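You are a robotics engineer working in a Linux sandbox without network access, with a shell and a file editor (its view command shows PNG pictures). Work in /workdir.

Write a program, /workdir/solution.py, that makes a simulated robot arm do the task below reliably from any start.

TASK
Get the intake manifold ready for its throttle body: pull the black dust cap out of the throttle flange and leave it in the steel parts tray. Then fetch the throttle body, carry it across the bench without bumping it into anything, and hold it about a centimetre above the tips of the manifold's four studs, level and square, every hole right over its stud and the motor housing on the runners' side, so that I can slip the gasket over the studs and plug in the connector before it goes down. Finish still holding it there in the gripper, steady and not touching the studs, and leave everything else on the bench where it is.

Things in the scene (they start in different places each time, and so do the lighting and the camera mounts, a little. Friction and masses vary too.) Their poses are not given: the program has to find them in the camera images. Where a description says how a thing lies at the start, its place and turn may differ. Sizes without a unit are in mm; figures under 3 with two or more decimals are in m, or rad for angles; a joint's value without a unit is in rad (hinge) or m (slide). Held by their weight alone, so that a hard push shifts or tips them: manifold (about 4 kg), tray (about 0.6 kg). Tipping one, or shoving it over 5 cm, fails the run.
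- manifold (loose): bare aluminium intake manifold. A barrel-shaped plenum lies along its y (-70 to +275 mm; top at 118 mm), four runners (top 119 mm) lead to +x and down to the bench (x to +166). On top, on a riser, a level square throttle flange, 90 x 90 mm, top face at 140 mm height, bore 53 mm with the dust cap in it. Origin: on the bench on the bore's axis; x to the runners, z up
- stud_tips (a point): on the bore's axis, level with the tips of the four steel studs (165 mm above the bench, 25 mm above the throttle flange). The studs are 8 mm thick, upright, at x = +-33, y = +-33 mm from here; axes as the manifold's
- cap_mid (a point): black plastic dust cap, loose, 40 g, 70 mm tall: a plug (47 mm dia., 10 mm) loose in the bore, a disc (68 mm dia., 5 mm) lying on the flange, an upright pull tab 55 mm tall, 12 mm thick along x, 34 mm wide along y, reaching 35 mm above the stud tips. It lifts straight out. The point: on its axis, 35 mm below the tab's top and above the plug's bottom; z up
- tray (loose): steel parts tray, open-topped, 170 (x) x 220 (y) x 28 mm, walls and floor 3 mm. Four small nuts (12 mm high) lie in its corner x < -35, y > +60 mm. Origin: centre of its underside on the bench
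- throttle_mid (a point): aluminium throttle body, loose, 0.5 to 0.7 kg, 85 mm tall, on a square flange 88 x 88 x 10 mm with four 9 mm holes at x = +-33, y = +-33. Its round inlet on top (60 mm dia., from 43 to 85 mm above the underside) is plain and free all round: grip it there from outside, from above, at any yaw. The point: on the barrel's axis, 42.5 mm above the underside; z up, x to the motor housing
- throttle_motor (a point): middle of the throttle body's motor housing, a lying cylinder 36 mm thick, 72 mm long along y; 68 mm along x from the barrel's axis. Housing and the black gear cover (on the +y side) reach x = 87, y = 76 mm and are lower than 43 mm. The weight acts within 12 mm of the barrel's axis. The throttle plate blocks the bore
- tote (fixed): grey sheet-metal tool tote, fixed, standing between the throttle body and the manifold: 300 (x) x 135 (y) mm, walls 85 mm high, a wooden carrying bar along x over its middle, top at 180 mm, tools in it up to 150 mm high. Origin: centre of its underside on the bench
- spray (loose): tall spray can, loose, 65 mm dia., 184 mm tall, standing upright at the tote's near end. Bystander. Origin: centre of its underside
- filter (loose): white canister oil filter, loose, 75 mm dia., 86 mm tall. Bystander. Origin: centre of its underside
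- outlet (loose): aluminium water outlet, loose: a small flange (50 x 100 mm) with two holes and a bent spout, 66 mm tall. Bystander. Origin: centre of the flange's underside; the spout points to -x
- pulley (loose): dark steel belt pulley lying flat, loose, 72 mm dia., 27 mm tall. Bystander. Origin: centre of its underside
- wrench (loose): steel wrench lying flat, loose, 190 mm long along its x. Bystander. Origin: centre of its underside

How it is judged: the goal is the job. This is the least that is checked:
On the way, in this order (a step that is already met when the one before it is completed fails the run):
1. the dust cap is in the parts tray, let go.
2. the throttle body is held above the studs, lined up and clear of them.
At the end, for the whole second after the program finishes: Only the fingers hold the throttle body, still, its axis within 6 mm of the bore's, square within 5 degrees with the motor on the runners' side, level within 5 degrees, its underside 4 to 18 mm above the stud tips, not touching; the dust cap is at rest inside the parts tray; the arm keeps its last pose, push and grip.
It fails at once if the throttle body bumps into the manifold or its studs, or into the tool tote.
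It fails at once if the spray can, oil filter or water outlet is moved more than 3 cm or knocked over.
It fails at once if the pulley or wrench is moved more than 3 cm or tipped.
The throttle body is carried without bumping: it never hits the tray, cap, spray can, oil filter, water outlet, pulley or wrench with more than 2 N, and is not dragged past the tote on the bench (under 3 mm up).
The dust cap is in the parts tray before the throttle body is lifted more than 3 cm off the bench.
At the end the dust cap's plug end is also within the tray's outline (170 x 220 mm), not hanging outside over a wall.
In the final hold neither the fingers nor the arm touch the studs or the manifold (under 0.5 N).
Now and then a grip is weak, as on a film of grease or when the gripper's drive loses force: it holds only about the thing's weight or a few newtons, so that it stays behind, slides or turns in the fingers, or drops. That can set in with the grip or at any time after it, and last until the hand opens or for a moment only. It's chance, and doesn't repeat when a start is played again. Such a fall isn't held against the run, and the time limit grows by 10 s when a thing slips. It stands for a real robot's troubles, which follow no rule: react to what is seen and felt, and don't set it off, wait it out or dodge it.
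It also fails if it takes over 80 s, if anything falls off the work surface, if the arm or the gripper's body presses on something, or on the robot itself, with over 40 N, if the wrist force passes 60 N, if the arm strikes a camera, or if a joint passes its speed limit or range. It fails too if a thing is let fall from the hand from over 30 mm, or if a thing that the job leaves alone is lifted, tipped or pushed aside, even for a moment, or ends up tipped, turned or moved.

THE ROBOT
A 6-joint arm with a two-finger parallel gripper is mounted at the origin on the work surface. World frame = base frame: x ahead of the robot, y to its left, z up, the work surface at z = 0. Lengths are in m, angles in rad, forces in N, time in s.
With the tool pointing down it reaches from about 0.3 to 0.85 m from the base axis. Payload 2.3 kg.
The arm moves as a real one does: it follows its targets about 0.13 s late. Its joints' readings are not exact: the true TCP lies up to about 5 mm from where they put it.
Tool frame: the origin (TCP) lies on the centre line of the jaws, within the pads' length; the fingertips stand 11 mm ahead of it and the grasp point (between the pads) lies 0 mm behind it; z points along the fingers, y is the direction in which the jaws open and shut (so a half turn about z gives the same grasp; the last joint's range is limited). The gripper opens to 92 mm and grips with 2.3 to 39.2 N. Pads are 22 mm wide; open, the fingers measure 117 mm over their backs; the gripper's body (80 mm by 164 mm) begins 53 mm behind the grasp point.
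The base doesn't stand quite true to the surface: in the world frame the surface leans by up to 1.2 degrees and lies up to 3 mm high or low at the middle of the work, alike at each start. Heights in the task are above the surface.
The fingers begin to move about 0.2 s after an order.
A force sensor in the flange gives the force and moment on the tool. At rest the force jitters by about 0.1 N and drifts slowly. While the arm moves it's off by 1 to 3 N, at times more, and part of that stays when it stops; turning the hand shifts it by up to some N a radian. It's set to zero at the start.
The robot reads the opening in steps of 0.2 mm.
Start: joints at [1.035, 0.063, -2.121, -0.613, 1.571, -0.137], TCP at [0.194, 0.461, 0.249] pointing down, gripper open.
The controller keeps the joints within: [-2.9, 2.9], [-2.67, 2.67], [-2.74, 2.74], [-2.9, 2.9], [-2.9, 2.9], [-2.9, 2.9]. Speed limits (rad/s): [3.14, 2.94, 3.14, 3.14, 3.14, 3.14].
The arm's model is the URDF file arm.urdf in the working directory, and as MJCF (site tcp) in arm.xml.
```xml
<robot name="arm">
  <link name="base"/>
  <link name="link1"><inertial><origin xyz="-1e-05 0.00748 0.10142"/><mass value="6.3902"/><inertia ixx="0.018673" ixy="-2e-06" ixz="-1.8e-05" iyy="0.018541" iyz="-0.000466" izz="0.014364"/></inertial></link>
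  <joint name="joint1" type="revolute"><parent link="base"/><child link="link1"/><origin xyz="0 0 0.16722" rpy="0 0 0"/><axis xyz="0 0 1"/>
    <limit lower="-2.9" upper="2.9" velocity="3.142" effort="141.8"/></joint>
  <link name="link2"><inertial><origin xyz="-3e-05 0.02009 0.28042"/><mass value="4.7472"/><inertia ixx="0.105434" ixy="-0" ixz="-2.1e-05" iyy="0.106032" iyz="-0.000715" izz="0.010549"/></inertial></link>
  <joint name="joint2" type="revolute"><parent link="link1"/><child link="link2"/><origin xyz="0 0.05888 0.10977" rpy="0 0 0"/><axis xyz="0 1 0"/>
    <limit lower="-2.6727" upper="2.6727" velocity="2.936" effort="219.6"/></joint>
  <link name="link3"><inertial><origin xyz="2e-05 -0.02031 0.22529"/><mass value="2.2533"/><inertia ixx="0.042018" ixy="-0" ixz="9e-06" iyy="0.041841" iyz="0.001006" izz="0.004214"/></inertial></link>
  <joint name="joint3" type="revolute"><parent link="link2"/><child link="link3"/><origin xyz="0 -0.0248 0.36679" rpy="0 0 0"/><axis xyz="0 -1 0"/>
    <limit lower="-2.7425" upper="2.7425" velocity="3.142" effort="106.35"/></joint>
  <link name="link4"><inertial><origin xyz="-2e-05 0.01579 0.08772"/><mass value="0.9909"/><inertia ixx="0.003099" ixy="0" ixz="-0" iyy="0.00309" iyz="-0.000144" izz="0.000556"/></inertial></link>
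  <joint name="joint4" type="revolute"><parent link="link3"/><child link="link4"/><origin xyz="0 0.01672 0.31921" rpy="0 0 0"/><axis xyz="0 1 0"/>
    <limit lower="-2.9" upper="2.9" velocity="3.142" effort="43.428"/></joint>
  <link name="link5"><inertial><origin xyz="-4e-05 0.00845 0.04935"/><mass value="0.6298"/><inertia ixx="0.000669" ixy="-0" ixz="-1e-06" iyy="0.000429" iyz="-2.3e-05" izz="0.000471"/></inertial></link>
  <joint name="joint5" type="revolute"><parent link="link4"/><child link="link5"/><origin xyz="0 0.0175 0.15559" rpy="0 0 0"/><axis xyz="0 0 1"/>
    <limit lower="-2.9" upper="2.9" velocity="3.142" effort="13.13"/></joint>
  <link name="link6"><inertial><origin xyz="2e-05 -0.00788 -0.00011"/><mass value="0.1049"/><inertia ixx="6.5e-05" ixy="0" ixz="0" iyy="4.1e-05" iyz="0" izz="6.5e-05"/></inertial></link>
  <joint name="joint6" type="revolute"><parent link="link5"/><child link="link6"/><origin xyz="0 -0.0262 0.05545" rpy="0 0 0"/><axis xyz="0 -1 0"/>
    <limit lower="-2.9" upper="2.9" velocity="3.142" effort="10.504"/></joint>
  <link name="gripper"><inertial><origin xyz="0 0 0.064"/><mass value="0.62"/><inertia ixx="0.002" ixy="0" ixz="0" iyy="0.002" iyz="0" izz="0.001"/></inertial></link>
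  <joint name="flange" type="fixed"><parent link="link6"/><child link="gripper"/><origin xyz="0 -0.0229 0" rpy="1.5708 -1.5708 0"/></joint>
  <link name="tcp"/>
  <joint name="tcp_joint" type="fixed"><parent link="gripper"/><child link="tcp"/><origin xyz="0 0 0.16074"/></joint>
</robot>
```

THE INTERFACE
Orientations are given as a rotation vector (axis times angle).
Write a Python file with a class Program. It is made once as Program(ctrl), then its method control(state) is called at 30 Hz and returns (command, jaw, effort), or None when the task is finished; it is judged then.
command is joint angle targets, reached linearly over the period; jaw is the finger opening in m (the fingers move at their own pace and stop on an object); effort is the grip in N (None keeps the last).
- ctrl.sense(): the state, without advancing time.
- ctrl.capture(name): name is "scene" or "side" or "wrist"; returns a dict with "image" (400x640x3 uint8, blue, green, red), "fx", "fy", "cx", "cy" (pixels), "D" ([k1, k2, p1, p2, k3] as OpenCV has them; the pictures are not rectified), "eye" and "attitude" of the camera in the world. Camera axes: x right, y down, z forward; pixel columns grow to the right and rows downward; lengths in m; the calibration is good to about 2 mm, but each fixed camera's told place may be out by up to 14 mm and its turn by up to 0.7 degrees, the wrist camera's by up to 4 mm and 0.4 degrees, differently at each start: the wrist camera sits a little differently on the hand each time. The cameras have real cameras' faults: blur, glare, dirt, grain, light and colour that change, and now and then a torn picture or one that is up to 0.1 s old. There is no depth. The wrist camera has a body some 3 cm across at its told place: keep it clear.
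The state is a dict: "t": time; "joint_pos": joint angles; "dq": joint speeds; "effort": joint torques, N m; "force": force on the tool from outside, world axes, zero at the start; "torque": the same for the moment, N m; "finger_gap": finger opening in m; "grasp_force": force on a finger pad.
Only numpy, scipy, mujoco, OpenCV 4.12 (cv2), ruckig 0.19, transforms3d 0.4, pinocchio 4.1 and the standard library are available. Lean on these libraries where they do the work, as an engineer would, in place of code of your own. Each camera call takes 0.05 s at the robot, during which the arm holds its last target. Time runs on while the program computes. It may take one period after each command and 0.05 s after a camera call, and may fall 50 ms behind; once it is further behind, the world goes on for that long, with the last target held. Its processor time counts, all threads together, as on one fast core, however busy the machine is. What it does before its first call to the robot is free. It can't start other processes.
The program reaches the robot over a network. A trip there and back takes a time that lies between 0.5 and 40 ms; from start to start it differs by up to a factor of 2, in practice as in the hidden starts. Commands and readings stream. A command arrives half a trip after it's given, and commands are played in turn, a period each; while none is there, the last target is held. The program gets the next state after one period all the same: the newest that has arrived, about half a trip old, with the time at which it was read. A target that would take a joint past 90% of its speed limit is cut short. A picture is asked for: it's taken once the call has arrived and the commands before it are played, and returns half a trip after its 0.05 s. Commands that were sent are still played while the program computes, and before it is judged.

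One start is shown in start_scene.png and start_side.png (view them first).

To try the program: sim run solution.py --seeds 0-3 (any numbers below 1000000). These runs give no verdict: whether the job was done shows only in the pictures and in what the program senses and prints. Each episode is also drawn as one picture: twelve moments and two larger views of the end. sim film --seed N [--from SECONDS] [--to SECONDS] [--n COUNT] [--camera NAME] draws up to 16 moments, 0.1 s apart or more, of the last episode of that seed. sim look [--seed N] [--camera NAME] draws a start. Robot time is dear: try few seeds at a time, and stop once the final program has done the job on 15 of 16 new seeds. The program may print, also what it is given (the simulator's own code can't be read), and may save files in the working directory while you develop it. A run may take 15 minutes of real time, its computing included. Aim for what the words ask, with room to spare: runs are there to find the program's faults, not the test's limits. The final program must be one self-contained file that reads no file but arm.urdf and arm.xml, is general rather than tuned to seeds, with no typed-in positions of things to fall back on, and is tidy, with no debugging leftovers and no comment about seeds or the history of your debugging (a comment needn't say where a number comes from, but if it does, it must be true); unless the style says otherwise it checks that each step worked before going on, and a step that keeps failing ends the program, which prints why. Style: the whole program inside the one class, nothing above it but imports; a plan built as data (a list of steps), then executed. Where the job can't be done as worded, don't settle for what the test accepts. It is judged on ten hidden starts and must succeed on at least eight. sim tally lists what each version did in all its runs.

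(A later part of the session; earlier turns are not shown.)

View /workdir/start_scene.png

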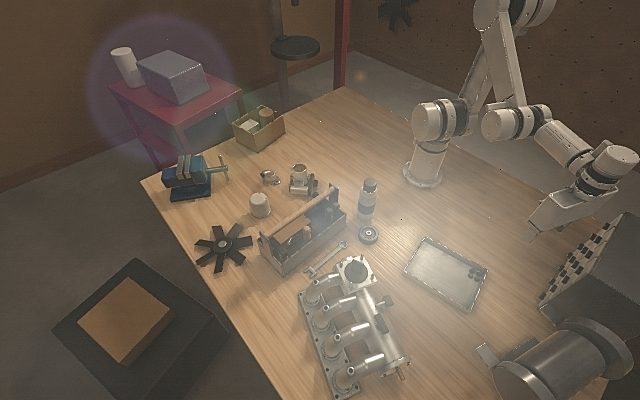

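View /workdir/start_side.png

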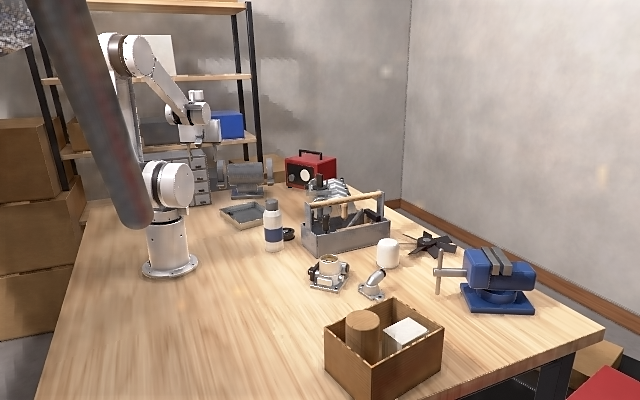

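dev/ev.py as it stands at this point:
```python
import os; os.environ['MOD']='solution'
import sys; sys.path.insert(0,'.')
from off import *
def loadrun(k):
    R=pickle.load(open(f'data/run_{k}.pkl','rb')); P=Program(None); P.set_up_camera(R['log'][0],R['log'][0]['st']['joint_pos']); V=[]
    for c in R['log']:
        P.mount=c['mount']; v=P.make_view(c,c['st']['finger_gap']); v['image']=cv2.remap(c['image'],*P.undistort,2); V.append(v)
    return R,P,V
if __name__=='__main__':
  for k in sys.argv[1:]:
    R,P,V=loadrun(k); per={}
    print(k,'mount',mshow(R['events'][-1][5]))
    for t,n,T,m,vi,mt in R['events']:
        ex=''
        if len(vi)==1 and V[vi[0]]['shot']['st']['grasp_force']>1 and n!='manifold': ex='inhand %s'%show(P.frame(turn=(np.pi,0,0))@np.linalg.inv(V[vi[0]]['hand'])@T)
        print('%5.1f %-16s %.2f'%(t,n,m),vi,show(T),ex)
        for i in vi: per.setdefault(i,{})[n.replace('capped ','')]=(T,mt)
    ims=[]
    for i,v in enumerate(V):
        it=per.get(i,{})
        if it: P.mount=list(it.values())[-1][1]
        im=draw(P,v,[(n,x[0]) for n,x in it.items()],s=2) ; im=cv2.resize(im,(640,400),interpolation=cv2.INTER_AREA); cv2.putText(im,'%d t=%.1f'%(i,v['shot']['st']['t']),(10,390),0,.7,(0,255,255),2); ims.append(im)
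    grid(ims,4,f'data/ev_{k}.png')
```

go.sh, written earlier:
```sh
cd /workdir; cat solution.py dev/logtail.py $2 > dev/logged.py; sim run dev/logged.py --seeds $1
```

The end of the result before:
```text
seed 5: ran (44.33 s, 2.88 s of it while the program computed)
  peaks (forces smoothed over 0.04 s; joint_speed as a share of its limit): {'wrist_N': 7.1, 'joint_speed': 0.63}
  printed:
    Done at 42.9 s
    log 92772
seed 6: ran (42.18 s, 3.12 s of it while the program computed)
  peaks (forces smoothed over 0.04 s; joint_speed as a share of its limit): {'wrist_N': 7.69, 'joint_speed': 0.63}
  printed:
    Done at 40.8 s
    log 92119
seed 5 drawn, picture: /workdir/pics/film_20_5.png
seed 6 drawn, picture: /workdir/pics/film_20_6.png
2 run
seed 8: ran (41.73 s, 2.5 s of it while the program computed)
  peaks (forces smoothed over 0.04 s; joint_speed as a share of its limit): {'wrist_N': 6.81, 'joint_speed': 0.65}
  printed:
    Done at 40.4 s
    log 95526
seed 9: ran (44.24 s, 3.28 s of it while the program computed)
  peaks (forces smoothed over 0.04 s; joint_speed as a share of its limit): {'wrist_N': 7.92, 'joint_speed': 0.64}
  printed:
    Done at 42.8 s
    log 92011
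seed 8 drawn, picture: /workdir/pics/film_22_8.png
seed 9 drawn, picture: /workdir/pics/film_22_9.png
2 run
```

```bash
cd /workdir; cat > dev/touch.py <<'E'

Logged = Program
class Program(Logged):
    PACES = dict(Logged.PACES, probe=(0.004,0.1,0.1,1))
    def execute(s):
        yield from super().execute()
        if not s.held: return
        h = s.hand(); z0 = s.forward(s.state['joint_pos'])[2,3]
        for off in (0, .006):
            g = s.frame(off*s.poses['manifold'][:3,0]) @ h
            yield from s.move(g,'fine'); yield from s.settle()
            f0 = np.array(s.state['force'])
            yield from s.move(s.raised(g,-.018),'probe',touch=2.0)
            print('offset',off,'lowered %.1f mm'%(1000*(z0-s.forward(s.state['joint_pos'])[2,3])),(s.state['force']-f0).round(1))
            yield from s.move(g,'fine')
    def control(s, st):
        cmd = super().control(st)
        if cmd is None: return None
        # drop the cap once, part of the way to the tray
        if s.held == 'cap' and not hasattr(s,'t_drop'):
            a, b = s.poses['manifold'][:2,3], s.poses['tray'][:2,3]
            d = np.linalg.norm(s.forward(st['joint_pos'])[:2,3]-a)
            if d > DROP: s.t_drop = st['t']; print('inject drop', st['t'])
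        if st['t'] < getattr(s,'t_drop',-9)+0.12: return cmd[0], 0.02, cmd[2]
        return cmd
E
(cat dev/touch.py; echo 'DROP=0.04') > dev/x.py; bash dev/go.sh 2-3 dev/x.py;  (cat dev/touch.py; echo 'DROP=0.075') > dev/x.py; bash dev/go.sh 10-11 dev/x.py
```

```text
seed 2: ran (73.19 s, 4.6 s of it while the program computed)
  peaks (forces smoothed over 0.04 s; joint_speed as a share of its limit): {'wrist_N': 9.78, 'joint_speed': 0.63}
  printed:
    inject drop 20.1583
    21.1 s, leave the cap in the tray: the cap is out of the fingers
    35.5 s, the pads press with only 8 N: gripping again
    Done at 61.9 s
    offset 0 lowered 17.8 mm [ 0.9  1.1 -0.6]
    offset 0.006 lowered 9.8 mm [-0.1 -0.3  2.2]
    log 93428
seed 3: ran (51.68 s, 3.43 s of it while the program computed)
  peaks (forces smoothed over 0.04 s; joint_speed as a share of its limit): {'wrist_N': 14.84, 'joint_speed': 0.68}
  printed:
    inject drop 19.35
    20.2 s, leave the cap in the tray: the cap is out of the fingers
    Done at 40.2 s
    offset 0 lowered 17.6 mm [5.4 3.  0.2]
    offset 0.006 lowered 10.1 mm [-0.   0.3  2.3]
    log 93612
seed 2 drawn, picture: /workdir/pics/film_24_2.png
seed 3 drawn, picture: /workdir/pics/film_24_3.png
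2 run
seed 10: ran (52.83 s, 2.78 s of it while the program computed)
  peaks (forces smoothed over 0.04 s; joint_speed as a share of its limit): {'wrist_N': 7.82, 'joint_speed': 0.67}
  printed:
    inject drop 20.7667
    21.5 s, leave the cap in the tray: the cap is out of the fingers
    Done at 41.4 s
    offset 0 lowered 17.8 mm [0.2 0.5 0.2]
    offset 0.006 lowered 10.1 mm [0.5 0.2 2.2]
    log 92062
seed 11: ran (74.32 s, 3.26 s of it while the program computed)
  peaks (forces smoothed over 0.04 s; joint_speed as a share of its limit): {'wrist_N': 7.91, 'joint_speed': 0.63}
  printed:
    17.3 s, the pads press with only 3 N: gripping again
    inject drop 21.1
    21.6 s, leave the cap in the tray: the cap is out of the fingers
    Done at 62.6 s
    offset 0 lowered 18.0 mm [ 0.  -0.4  1.3]
    offset 0.006 lowered 10.9 mm [-0.5 -0.   2. ]
    log 91082
seed 10 drawn, picture: /workdir/pics/film_26_10.png
seed 11 drawn, picture: /workdir/pics/film_26_11.png
2 run
```

```bash
cd /workdir; python dev/ev.py 93428 91082 93612 92062| grep -v spray | grep -v throttle
```

View /workdir/data/ev_93428.png

View /workdir/pics/film_24_3.png

View /workdir/data/ev_91082.png

```text
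93428 mount [-1.32  0.01 -0.13  0.18 -0.09 -0.02]
  6.5 capped manifold  0.46 [0, 1, 2, 3] [619.97 175.2   -3.69  -0.86   0.57 -29.18] 
  6.5 tray             0.71 [0, 1, 2, 3] [326.17 314.24   2.4    0.41  -0.54 176.99] 
  6.5 tote             0.54 [0, 1, 2, 3] [601.84 -80.67  -0.42  -0.59   0.29   0.36] 
 14.5 capped manifold  0.63 [4, 5, 6] [620.05 179.62  -5.52  -0.71   0.69 -29.54] 
 14.5 cap              0.50 [4, 5, 6] [622.34 180.1  124.02   0.98  -0.12 114.53] 
 14.5 manifold         0.66 [4, 5, 6] [619.9  179.55  -5.13  -0.77   0.73 -29.52] 
 18.2 cap              0.46 [7] [621.96 179.92 123.24   1.22  -0.23 115.54] inhand [ -0.49  -0.06 -56.99   0.21  -0.08  91.01]
 19.6 cap              0.74 [8] [622.31 179.78 199.97   1.44  -0.2  115.67] inhand [ -1.12  -0.11 -59.56   0.35  -0.03  91.14]
 31.3 cap              0.70 [12, 13, 14] [450.19 255.7   -7.95  -2.7   -1.25 154.24] 
 37.3 cap              0.55 [16] [450.29 255.01  -7.17  -2.72  -1.13 155.09] inhand [  2.78   0.13 -55.06  -3.43  -0.34  90.86]
 39.6 cap              0.62 [17] [453.43 255.98 204.7   -1.84  -1.46 155.87] inhand [  2.66   0.12 -54.49  -2.59  -0.6   91.64]
 42.1 cap              0.66 [18] [328.5  315.67  35.51  -1.9   -0.48 121.3 ] inhand [  2.65  -0.   -53.87  -2.78  -0.22  91.31]
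 46.1 cap              0.71 [19] [329.04 314.92  -0.19  -2.26   0.14 120.91] 
 60.7 manifold         0.58 [26] [619.67 179.63  -5.1   -0.77   0.73 -29.44] 
 61.9 manifold         0.59 [27] [619.73 179.54  -5.07  -0.76   0.74 -29.36] 
91082 mount [-0.85  0.07 -0.14  0.3  -0.36 -0.1 ]
  6.4 capped manifold  0.50 [0, 1, 2, 3] [492.64 272.4   -3.83  -0.78   0.24 -31.11] 
  6.4 tray             0.82 [0, 1, 2, 3] [312.81 334.22   1.39  -0.71   0.52   5.43] 
  6.4 tote             0.46 [0, 1, 2, 3] [487.12   0.48   0.12   0.16  -0.03   0.61] 
 13.7 capped manifold  0.62 [4, 5, 6] [491.4  277.25  -6.26  -0.78   0.65 -31.16] 
 13.7 cap              0.46 [4, 5, 6] [493.49 277.71 123.29   0.94  -0.36 129.37] 
 13.7 manifold         0.64 [4, 5, 6] [491.1  277.07  -5.7   -0.9    0.74 -31.14] 
 19.0 cap              0.60 [8] [492.88 276.66 122.49   1.08  -0.41 130.73] inhand [ -1.22  -0.44 -57.06   0.03  -0.01  91.35]
 20.4 cap              0.76 [9] [493.45 276.81 200.75   1.47  -0.52 130.93] inhand [ -1.58  -0.42 -58.74   0.33  -0.08  91.56]
 32.6 cap              0.56 [13, 14, 15] [ 288.48  433.01   33.88  164.18   57.15 -102.21] 
 36.8 cap              0.69 [16] [288.37 429.83  31.28 166.5   57.42 -99.62] inhand [-46.19  -3.11  16.53 168.36  57.89 170.77]
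 39.3 cap              0.70 [17] [290.63 431.47 276.71 168.71  57.53 -99.43] inhand [-45.62  -1.18  17.03 170.72  58.13 171.09]
 41.9 cap              0.77 [18] [328.4  311.25  69.69 170.84  58.17 -69.37] inhand [-47.75  -0.35  11.93 172.76  58.06 172.24]
 45.8 cap              0.65 [19] [324.72 313.18  29.51 175.32  60.56 -64.56] 
 60.6 manifold         0.69 [26] [491.27 277.    -5.77  -0.91   0.75 -31.09] 
 61.9 manifold         0.74 [27] [491.6  276.88  -5.81  -0.91   0.76 -31.  ] 
 62.6 manifold         0.74 [28] [491.54 276.87  -5.8   -0.91   0.77 -31.  ] 
93612 mount [-1.73  2.76  0.71  0.2   0.25  0.09]
  6.4 capped manifold  0.45 [0, 1, 2, 3] [614.96 105.    -1.95  -0.41   1.36 -15.04] 
  6.4 tray             0.65 [0, 1, 2, 3] [480.85 328.95  -0.52  -0.71   0.1    5.69] 
  6.4 tote             0.69 [0, 1, 2, 3] [ 616.5  -149.54   -0.23   -0.17    0.47    2.39] 
 14.3 capped manifold  0.63 [4, 5, 6] [614.9  105.09  -2.99  -0.57   0.95 -15.3 ] 
 14.3 cap              0.50 [4, 5, 6] [617.32 105.65 126.63  -0.72   0.84 -23.89] 
 14.3 manifold         0.64 [4, 5, 6] [614.84 104.89  -2.7   -0.65   0.94 -15.3 ] 
 17.4 cap              0.58 [7] [616.8  104.44 126.3   -0.77   1.17 -23.97] inhand [ -1.49   0.03 -56.57   0.     0.37 -90.09]
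 18.8 cap              0.67 [8] [617.54 104.1  200.3   -1.46   1.59 -24.11] inhand [ -1.7    0.19 -59.21  -0.64   0.72 -90.18]
 39.0 manifold         0.65 [18] [614.68 104.73  -2.69  -0.65   0.94 -15.26] 
 40.2 manifold         0.65 [19] [614.75 105.04  -2.7   -0.65   0.95 -15.27] 
92062 mount [ 1.78  0.54 -0.01  0.16  0.11  0.01]
  6.5 capped manifold  0.44 [0, 1, 2, 3] [669.62 165.1   -5.53  -0.7   -0.56 -26.42] 
  6.5 tray             0.52 [0, 1, 2, 3] [483.92 194.33  -0.05   0.27  -0.03   2.71] 
  6.5 tote             0.51 [0, 1, 2, 3] [609.81 -82.71  -2.56  -0.32   0.39   2.26] 
 14.0 capped manifold  0.68 [4, 5, 6] [667.12 165.8   -7.49  -0.72   0.89 -27.54] 
 14.0 cap              0.51 [4, 5, 6] [669.79 166.31 122.12   0.02   1.14  13.31] 
 14.0 manifold         0.70 [4, 5, 6] [666.93 165.64  -7.04  -0.79   0.96 -27.52] 
 18.4 cap              0.60 [7] [669.15 167.69 121.37   0.29   1.21  16.85] inhand [ -1.57  -0.34 -56.89   0.19   0.    93.54]
 19.9 cap              0.67 [8] [670.46 168.29 201.52   0.48   0.88  17.83] inhand [ -1.97  -0.24 -58.12   0.34  -0.4   94.52]
 40.2 manifold         0.65 [18] [666.85 165.74  -7.04  -0.79   0.96 -27.46] 
 41.4 manifold         0.61 [19] [666.7  165.74  -7.04  -0.79   0.95 -27.49]
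```

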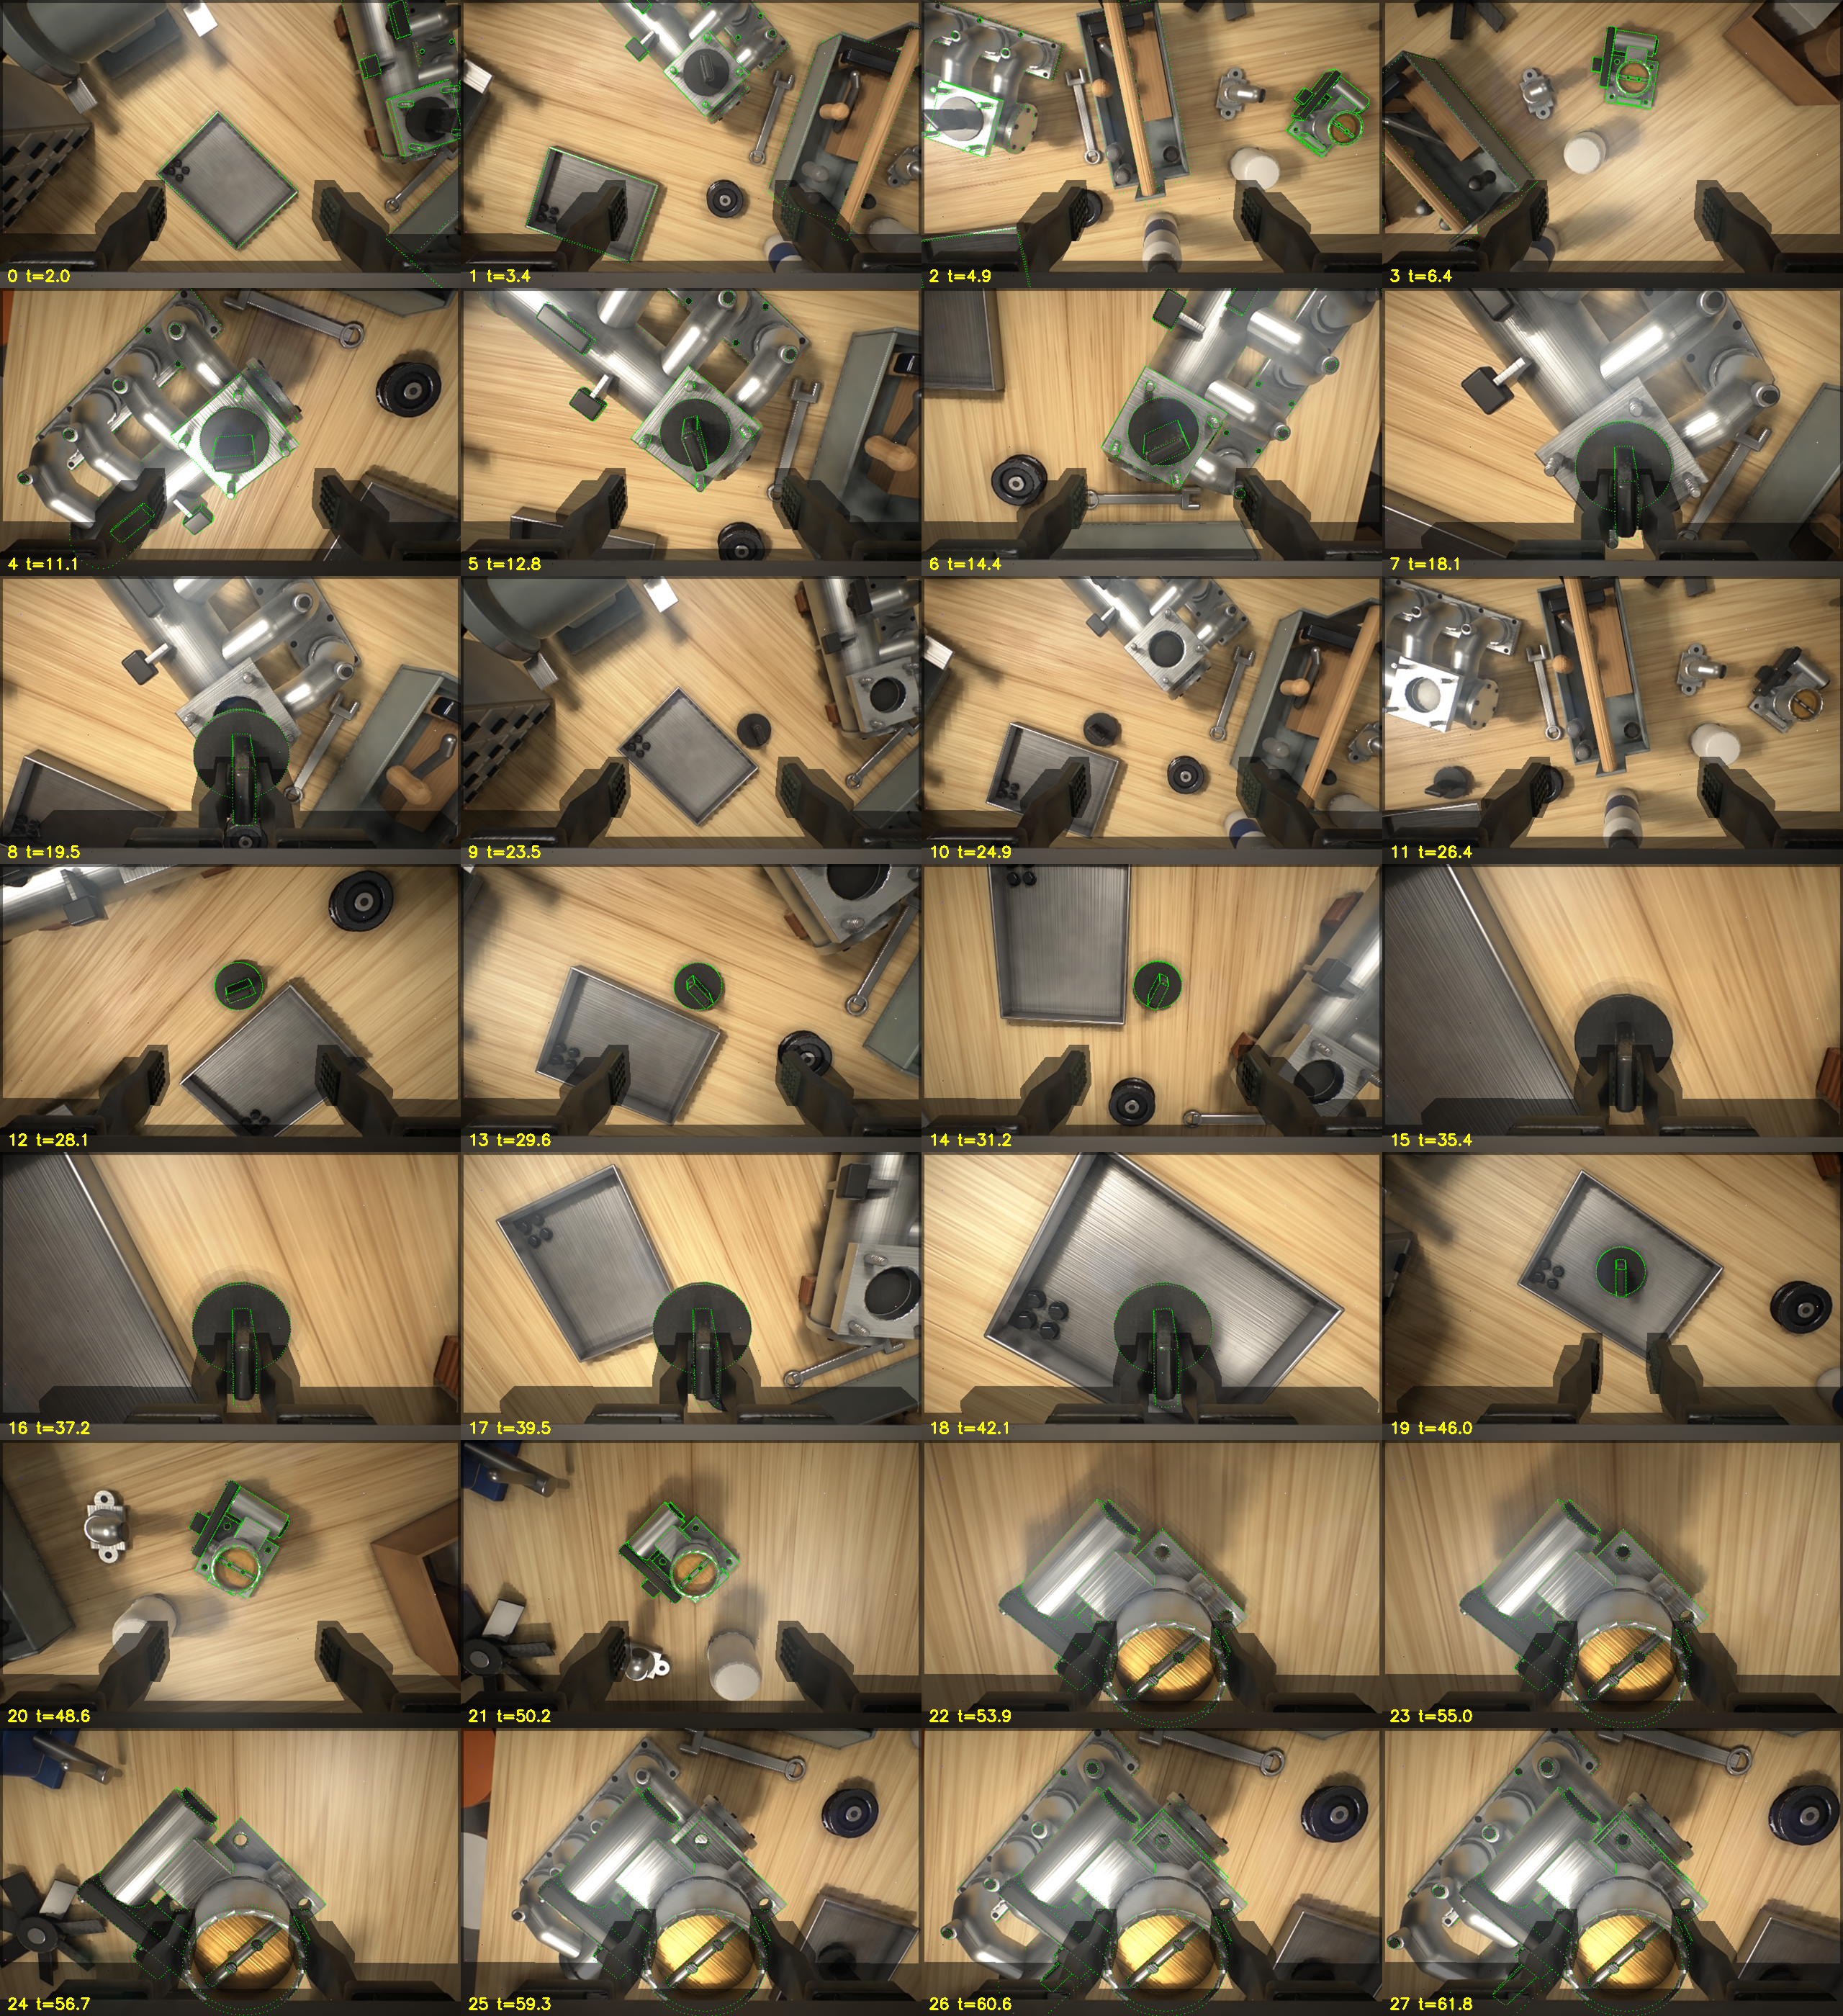

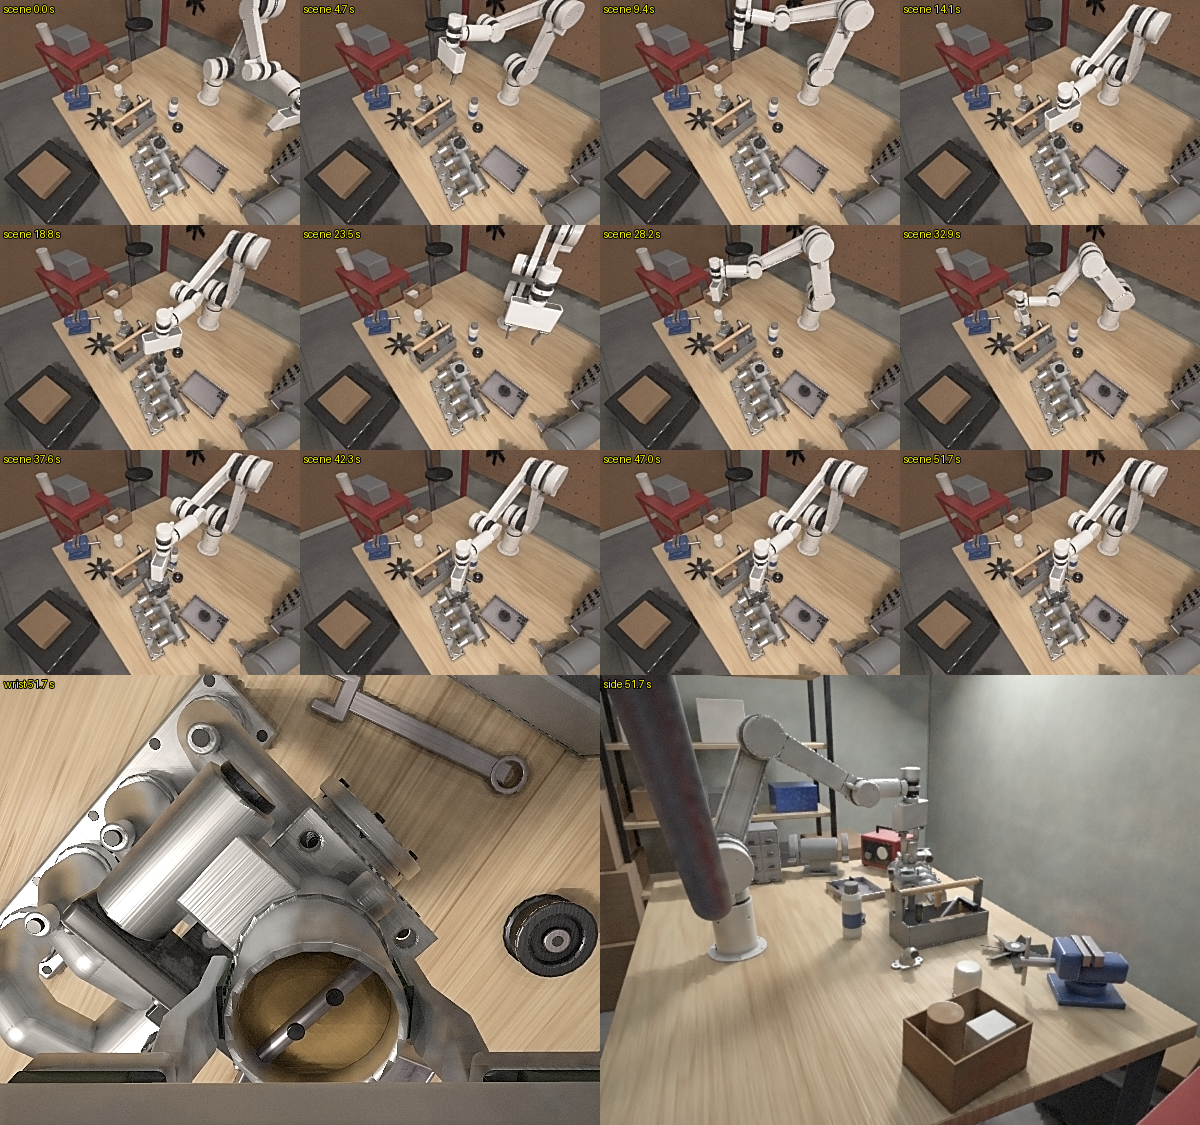

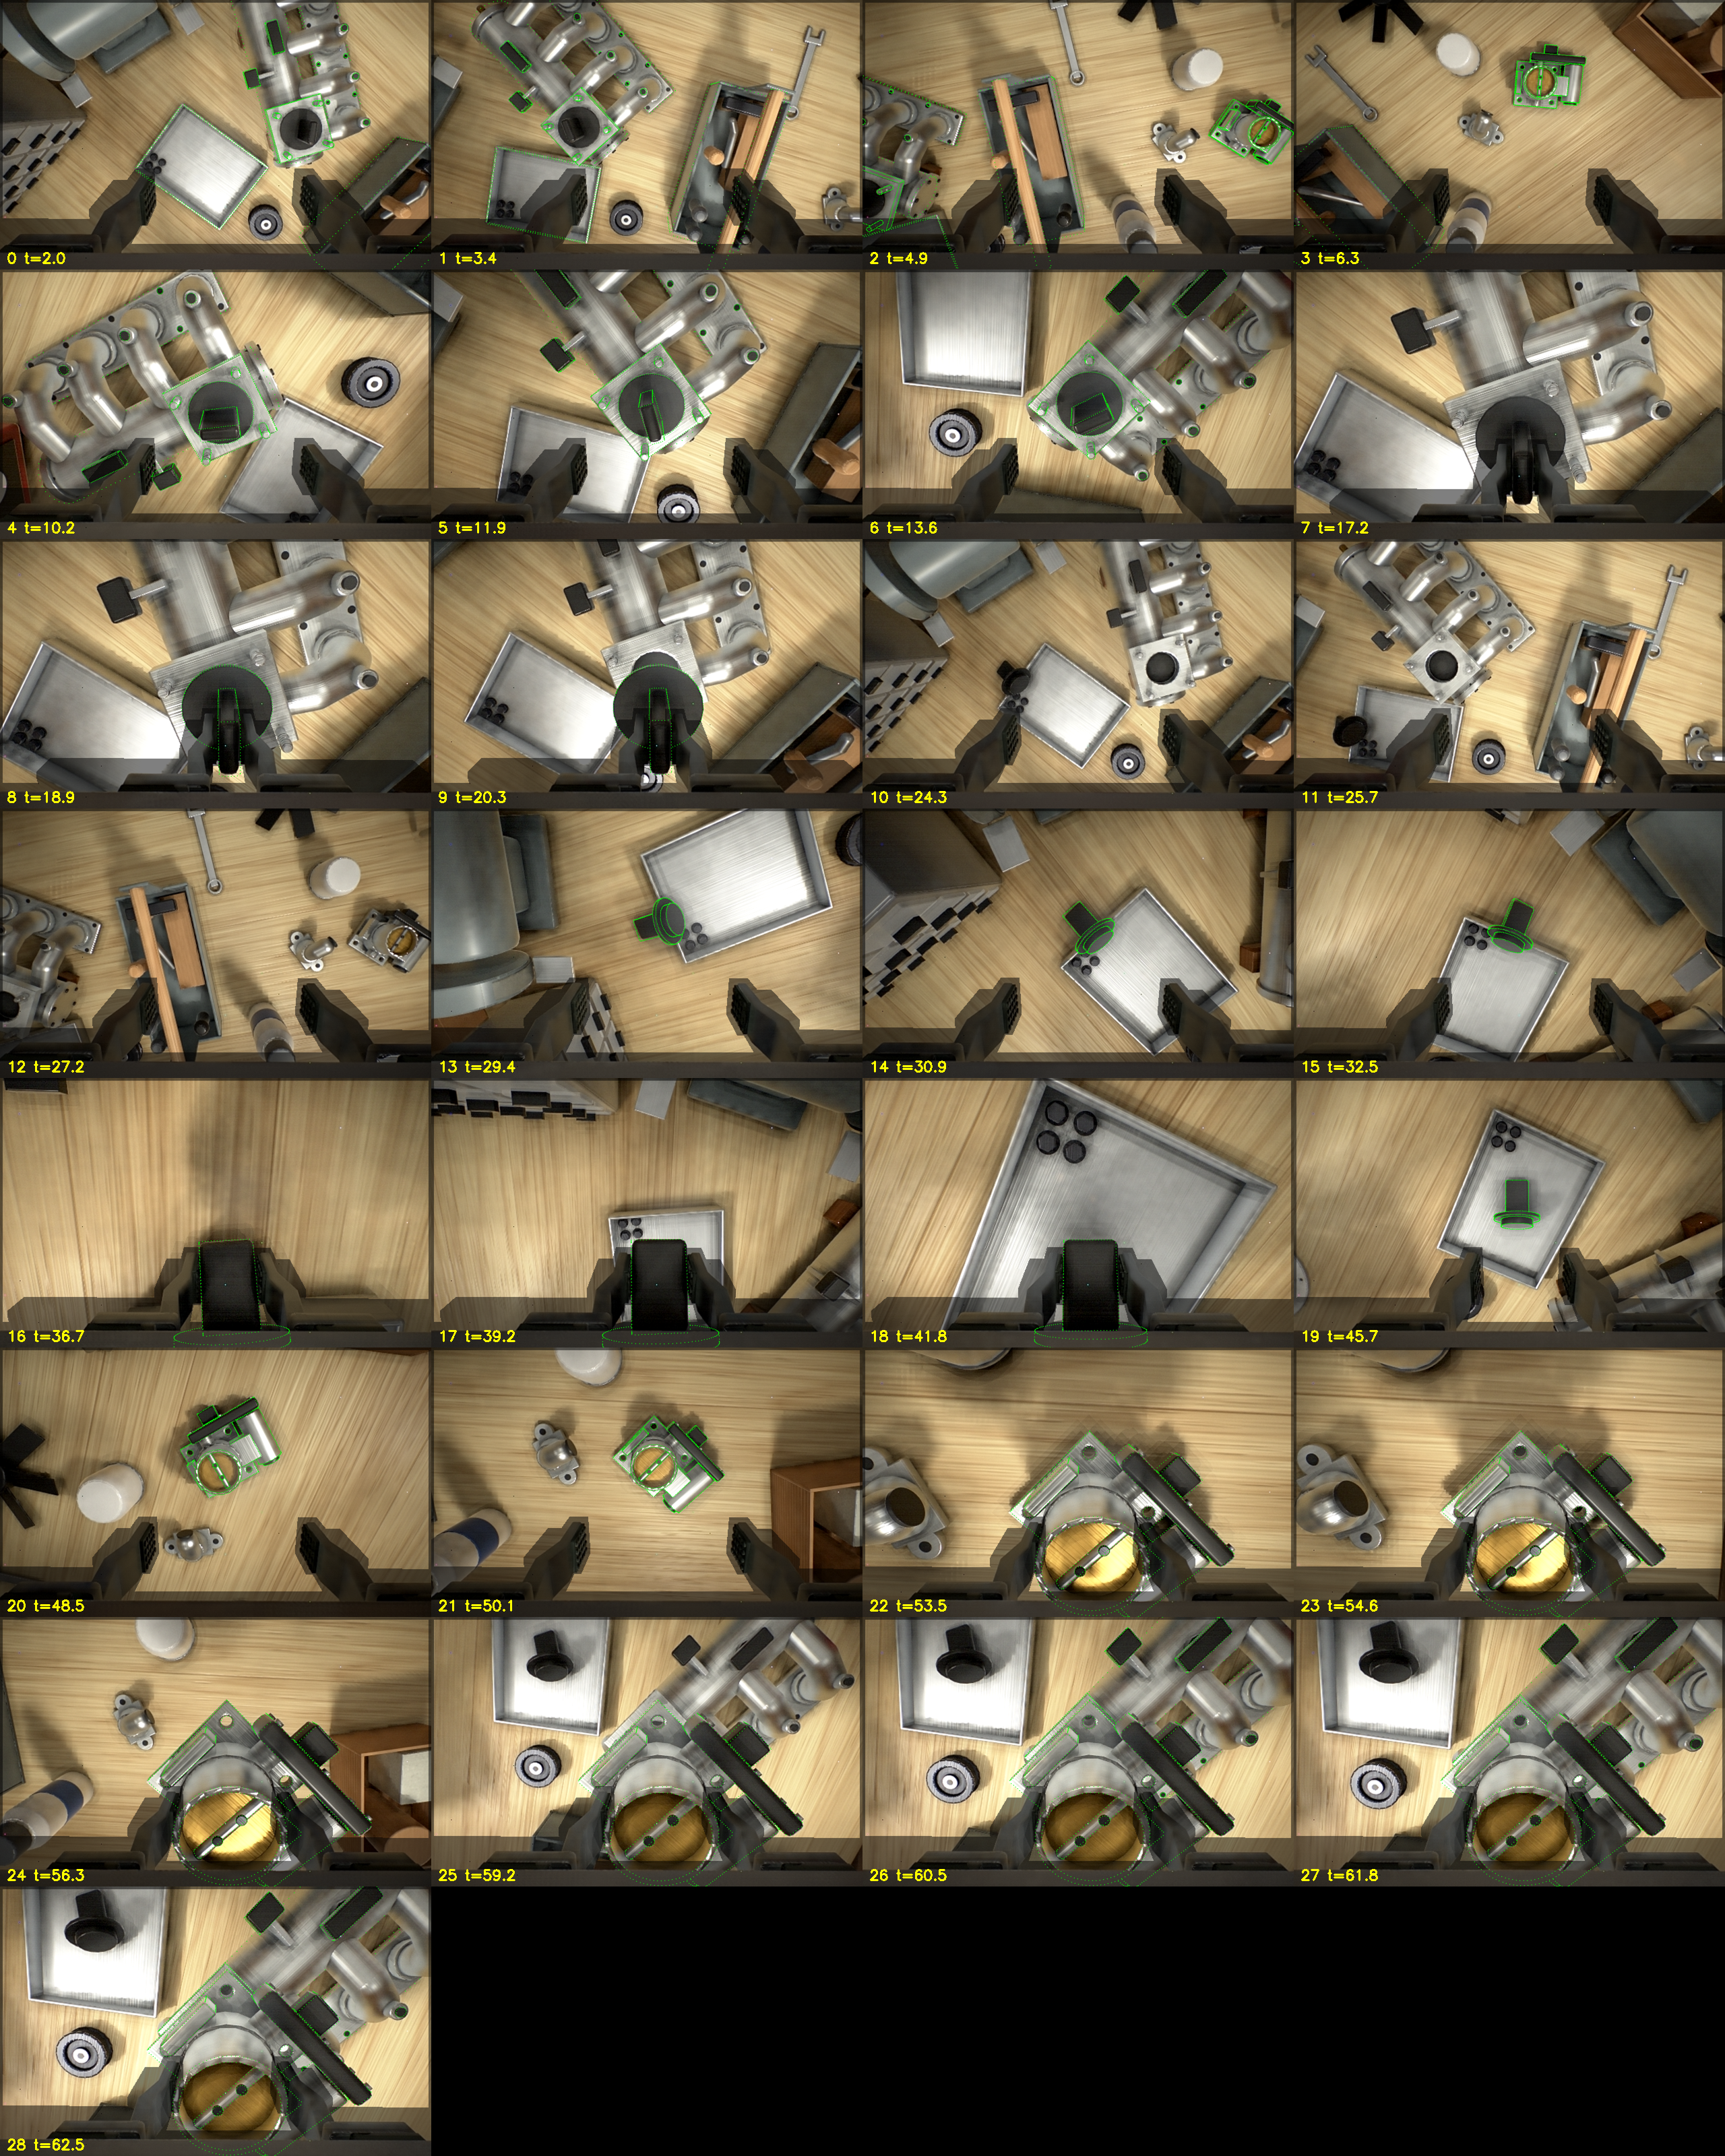

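```bash
cd /workdir; cat > dev/inj.py <<'E'

Logged = Program
class Program(Logged):
    def control(s, st):
        cmd = super().control(st)
        if cmd is None: return None
        if not hasattr(s,'mode'): s.mode = MODES.get('%.0f' % (1e5*s.ctrl.capture('scene')['eye'][0]))
        if s.held == 'throttle' and not hasattr(s,'t0') and s.mode:
            p = s.forward(st['joint_pos'])[:3,3]
            if s.mode[0](p, s): s.t0 = st['t']; s.on = True; print('inject', st['t'], p.round(3))
        if getattr(s,'on',False):
            if st['t'] > s.t0+s.mode[2] or cmd[1] > 0: s.on = False
            else: return cmd[0], cmd[1], s.mode[1]
        return cmd
MODES = {
 '91771': (lambda p,s: p[1] > -0.1, 2.3, 0.17),
 '92360': (lambda p,s: p[1] > 0.05, 8, 99),
 '93428': (lambda p,s: p[2] > 0.2, 2.3, 99),
 '93612': (lambda p,s: p[1] > 0.05 and p[2] < 0.25, 2.3, 99),
}
E
bash dev/go.sh 0-3 dev/inj.py
cat > dev/t8.py <<'E'
from ev import *
for f in sorted(glob.glob('data/run_*')):
    k=f[9:-4]; R,P,V=loadrun(k); P.mount=np.eye(4); o=[]
    for n,turns in (('capped manifold',np.arange(0,360,3)),('throttle',np.arange(0,360,6)),('tray',np.arange(0,180,3)),('tote',np.arange(0,180,3))):
        c=P.search(n,V[:4],turns,np.eye(4))
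        r=[P.fit(n,T,V[:4],(.01,.01,.005,.01,.01,.1),reaches=(5,4,3,2,1.5,1.5)) for T in c]
        o.append(n[:6]+' '+' '.join('%.2f'%x[1] for x in r))
    print(k,' | '.join(o))
E
python dev/t8.py
```

```text
seed 0: ran (73.89 s, 10.44 s of it while the program computed)
  peaks (forces smoothed over 0.04 s; joint_speed as a share of its limit): {'wrist_N': 9.25, 'joint_speed': 0.65}
  printed:
    34.6 s, lift the throttle body: the throttle slipped 6.6 mm and 1.8 degrees
    inject 48.5167 [ 0.482 -0.089  0.307]
    49.2 s, carry the throttle body: the throttle is out of the fingers
    49.2 s, judge the grip: the grip is gone or weak
    56.6 s, find the throttle body: the throttle was not found
    63.6 s, find the throttle body: the throttle was not found
    70.3 s, find the throttle body: the throttle was not found
    Stopped: could not find the throttle body in 3 attempts
    log 91771
seed 1: ran (60.73 s, 2.86 s of it while the program computed)
  peaks (forces smoothed over 0.04 s; joint_speed as a share of its limit): {'wrist_N': 10.48, 'joint_speed': 0.63}
  printed:
    inject 36.5 [0.515 0.052 0.305]
    37.2 s, carry the throttle body: the pads press with only 8 N
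    37.2 s, judge the grip: the grip is gone or weak
    Done at 59.4 s
    log 92360
seed 2: ran (54.26 s, 4.11 s of it while the program computed)
  peaks (forces smoothed over 0.04 s; joint_speed as a share of its limit): {'wrist_N': 7.16, 'joint_speed': 0.63}
  printed:
    inject 36.1 [ 0.498 -0.415  0.2  ]
    36.6 s, lift the throttle body: the throttle is out of the fingers
    Done at 52.8 s
    log 93428
seed 3: ran (64.15 s, 5.23 s of it while the program computed)
  peaks (forces smoothed over 0.04 s; joint_speed as a share of its limit): {'wrist_N': 15.79, 'joint_speed': 0.68}
  printed:
    inject 39.4917 [0.62  0.106 0.249]
    39.7 s, hold it over the studs: met a force of 11 N
    39.7 s, judge the grip: the grip is gone or weak
    40.4 s, put the throttle body back: the throttle is out of the fingers
    Done at 62.7 s
    log 93612
seed 0 drawn, picture: /workdir/pics/film_30_0.png
seed 1 drawn, picture: /workdir/pics/film_30_1.png
seed 2 drawn, picture: /workdir/pics/film_30_2.png
seed 3 drawn, picture: /workdir/pics/film_30_3.png
4 run
90947 capped 0.52 0.27 0.29 0.24 | thrott 0.66 0.29 0.24 0.17 | tray 0.77 0.42 0.57 0.54 | tote 0.49 0.47 0.43 0.44
91082 capped 0.50 0.24 0.29 0.25 | thrott 0.58 0.41 0.37 0.26 | tray 0.82 0.47 0.32 0.37 | tote 0.44 0.42 0.45 0.37
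91771 capped 0.40 0.19 0.20 0.15 | thrott 0.64 0.29 0.17 0.19 | tray 0.48 0.45 0.43 0.34 | tote 0.49 0.42 0.47 0.39
92011 capped 0.58 0.21 0.21 0.24 | thrott 0.69 0.29 0.30 0.28 | tray 0.75 0.39 0.47 0.25 | tote 0.69 0.60 0.61 0.59
92062 capped 0.44 0.26 0.25 0.21 | thrott 0.48 0.17 0.22 0.16 | tray 0.52 0.44 0.46 0.34 | tote 0.45 0.51 0.50 0.49
92119 capped 0.54 0.28 0.31 0.25 | thrott 0.64 0.27 0.33 0.37 | tray 0.53 0.36 0.29 0.32 | tote 0.45 0.39 0.44 0.38
92360 capped 0.43 0.25 0.25 0.22 | thrott 0.53 0.33 0.29 0.23 | tray 0.55 0.42 0.51 0.62 | tote 0.50 0.44 0.47 0.43
92772 capped 0.48 0.28 0.29 0.27 | thrott 0.53 0.24 0.24 0.23 | tray 0.72 0.47 0.37 0.48 | tote 0.70 0.51 0.62 0.59
93289 capped 0.52 0.27 0.25 0.23 | thrott 0.61 0.31 0.33 0.34 | tray 0.40 0.39 0.54 0.63 | tote 0.43 0.44 0.36 0.37
93428 capped 0.46 0.21 0.19 0.23 | thrott 0.52 0.23 0.31 0.26 | tray 0.72 0.53 0.52 0.42 | tote 0.54 0.54 0.49 0.44
93612 capped 0.44 0.24 0.28 0.24 | thrott 0.56 0.41 0.23 0.18 | tray 0.65 0.44 0.50 0.26 | tote 0.68 0.64 0.60 0.59
95526 capped 0.44 0.22 0.19 0.22 | thrott 0.50 0.29 0.24 0.28 | tray 0.58 0.43 0.43 0.27 | tote 0.60 0.55 0.57 0.50
```

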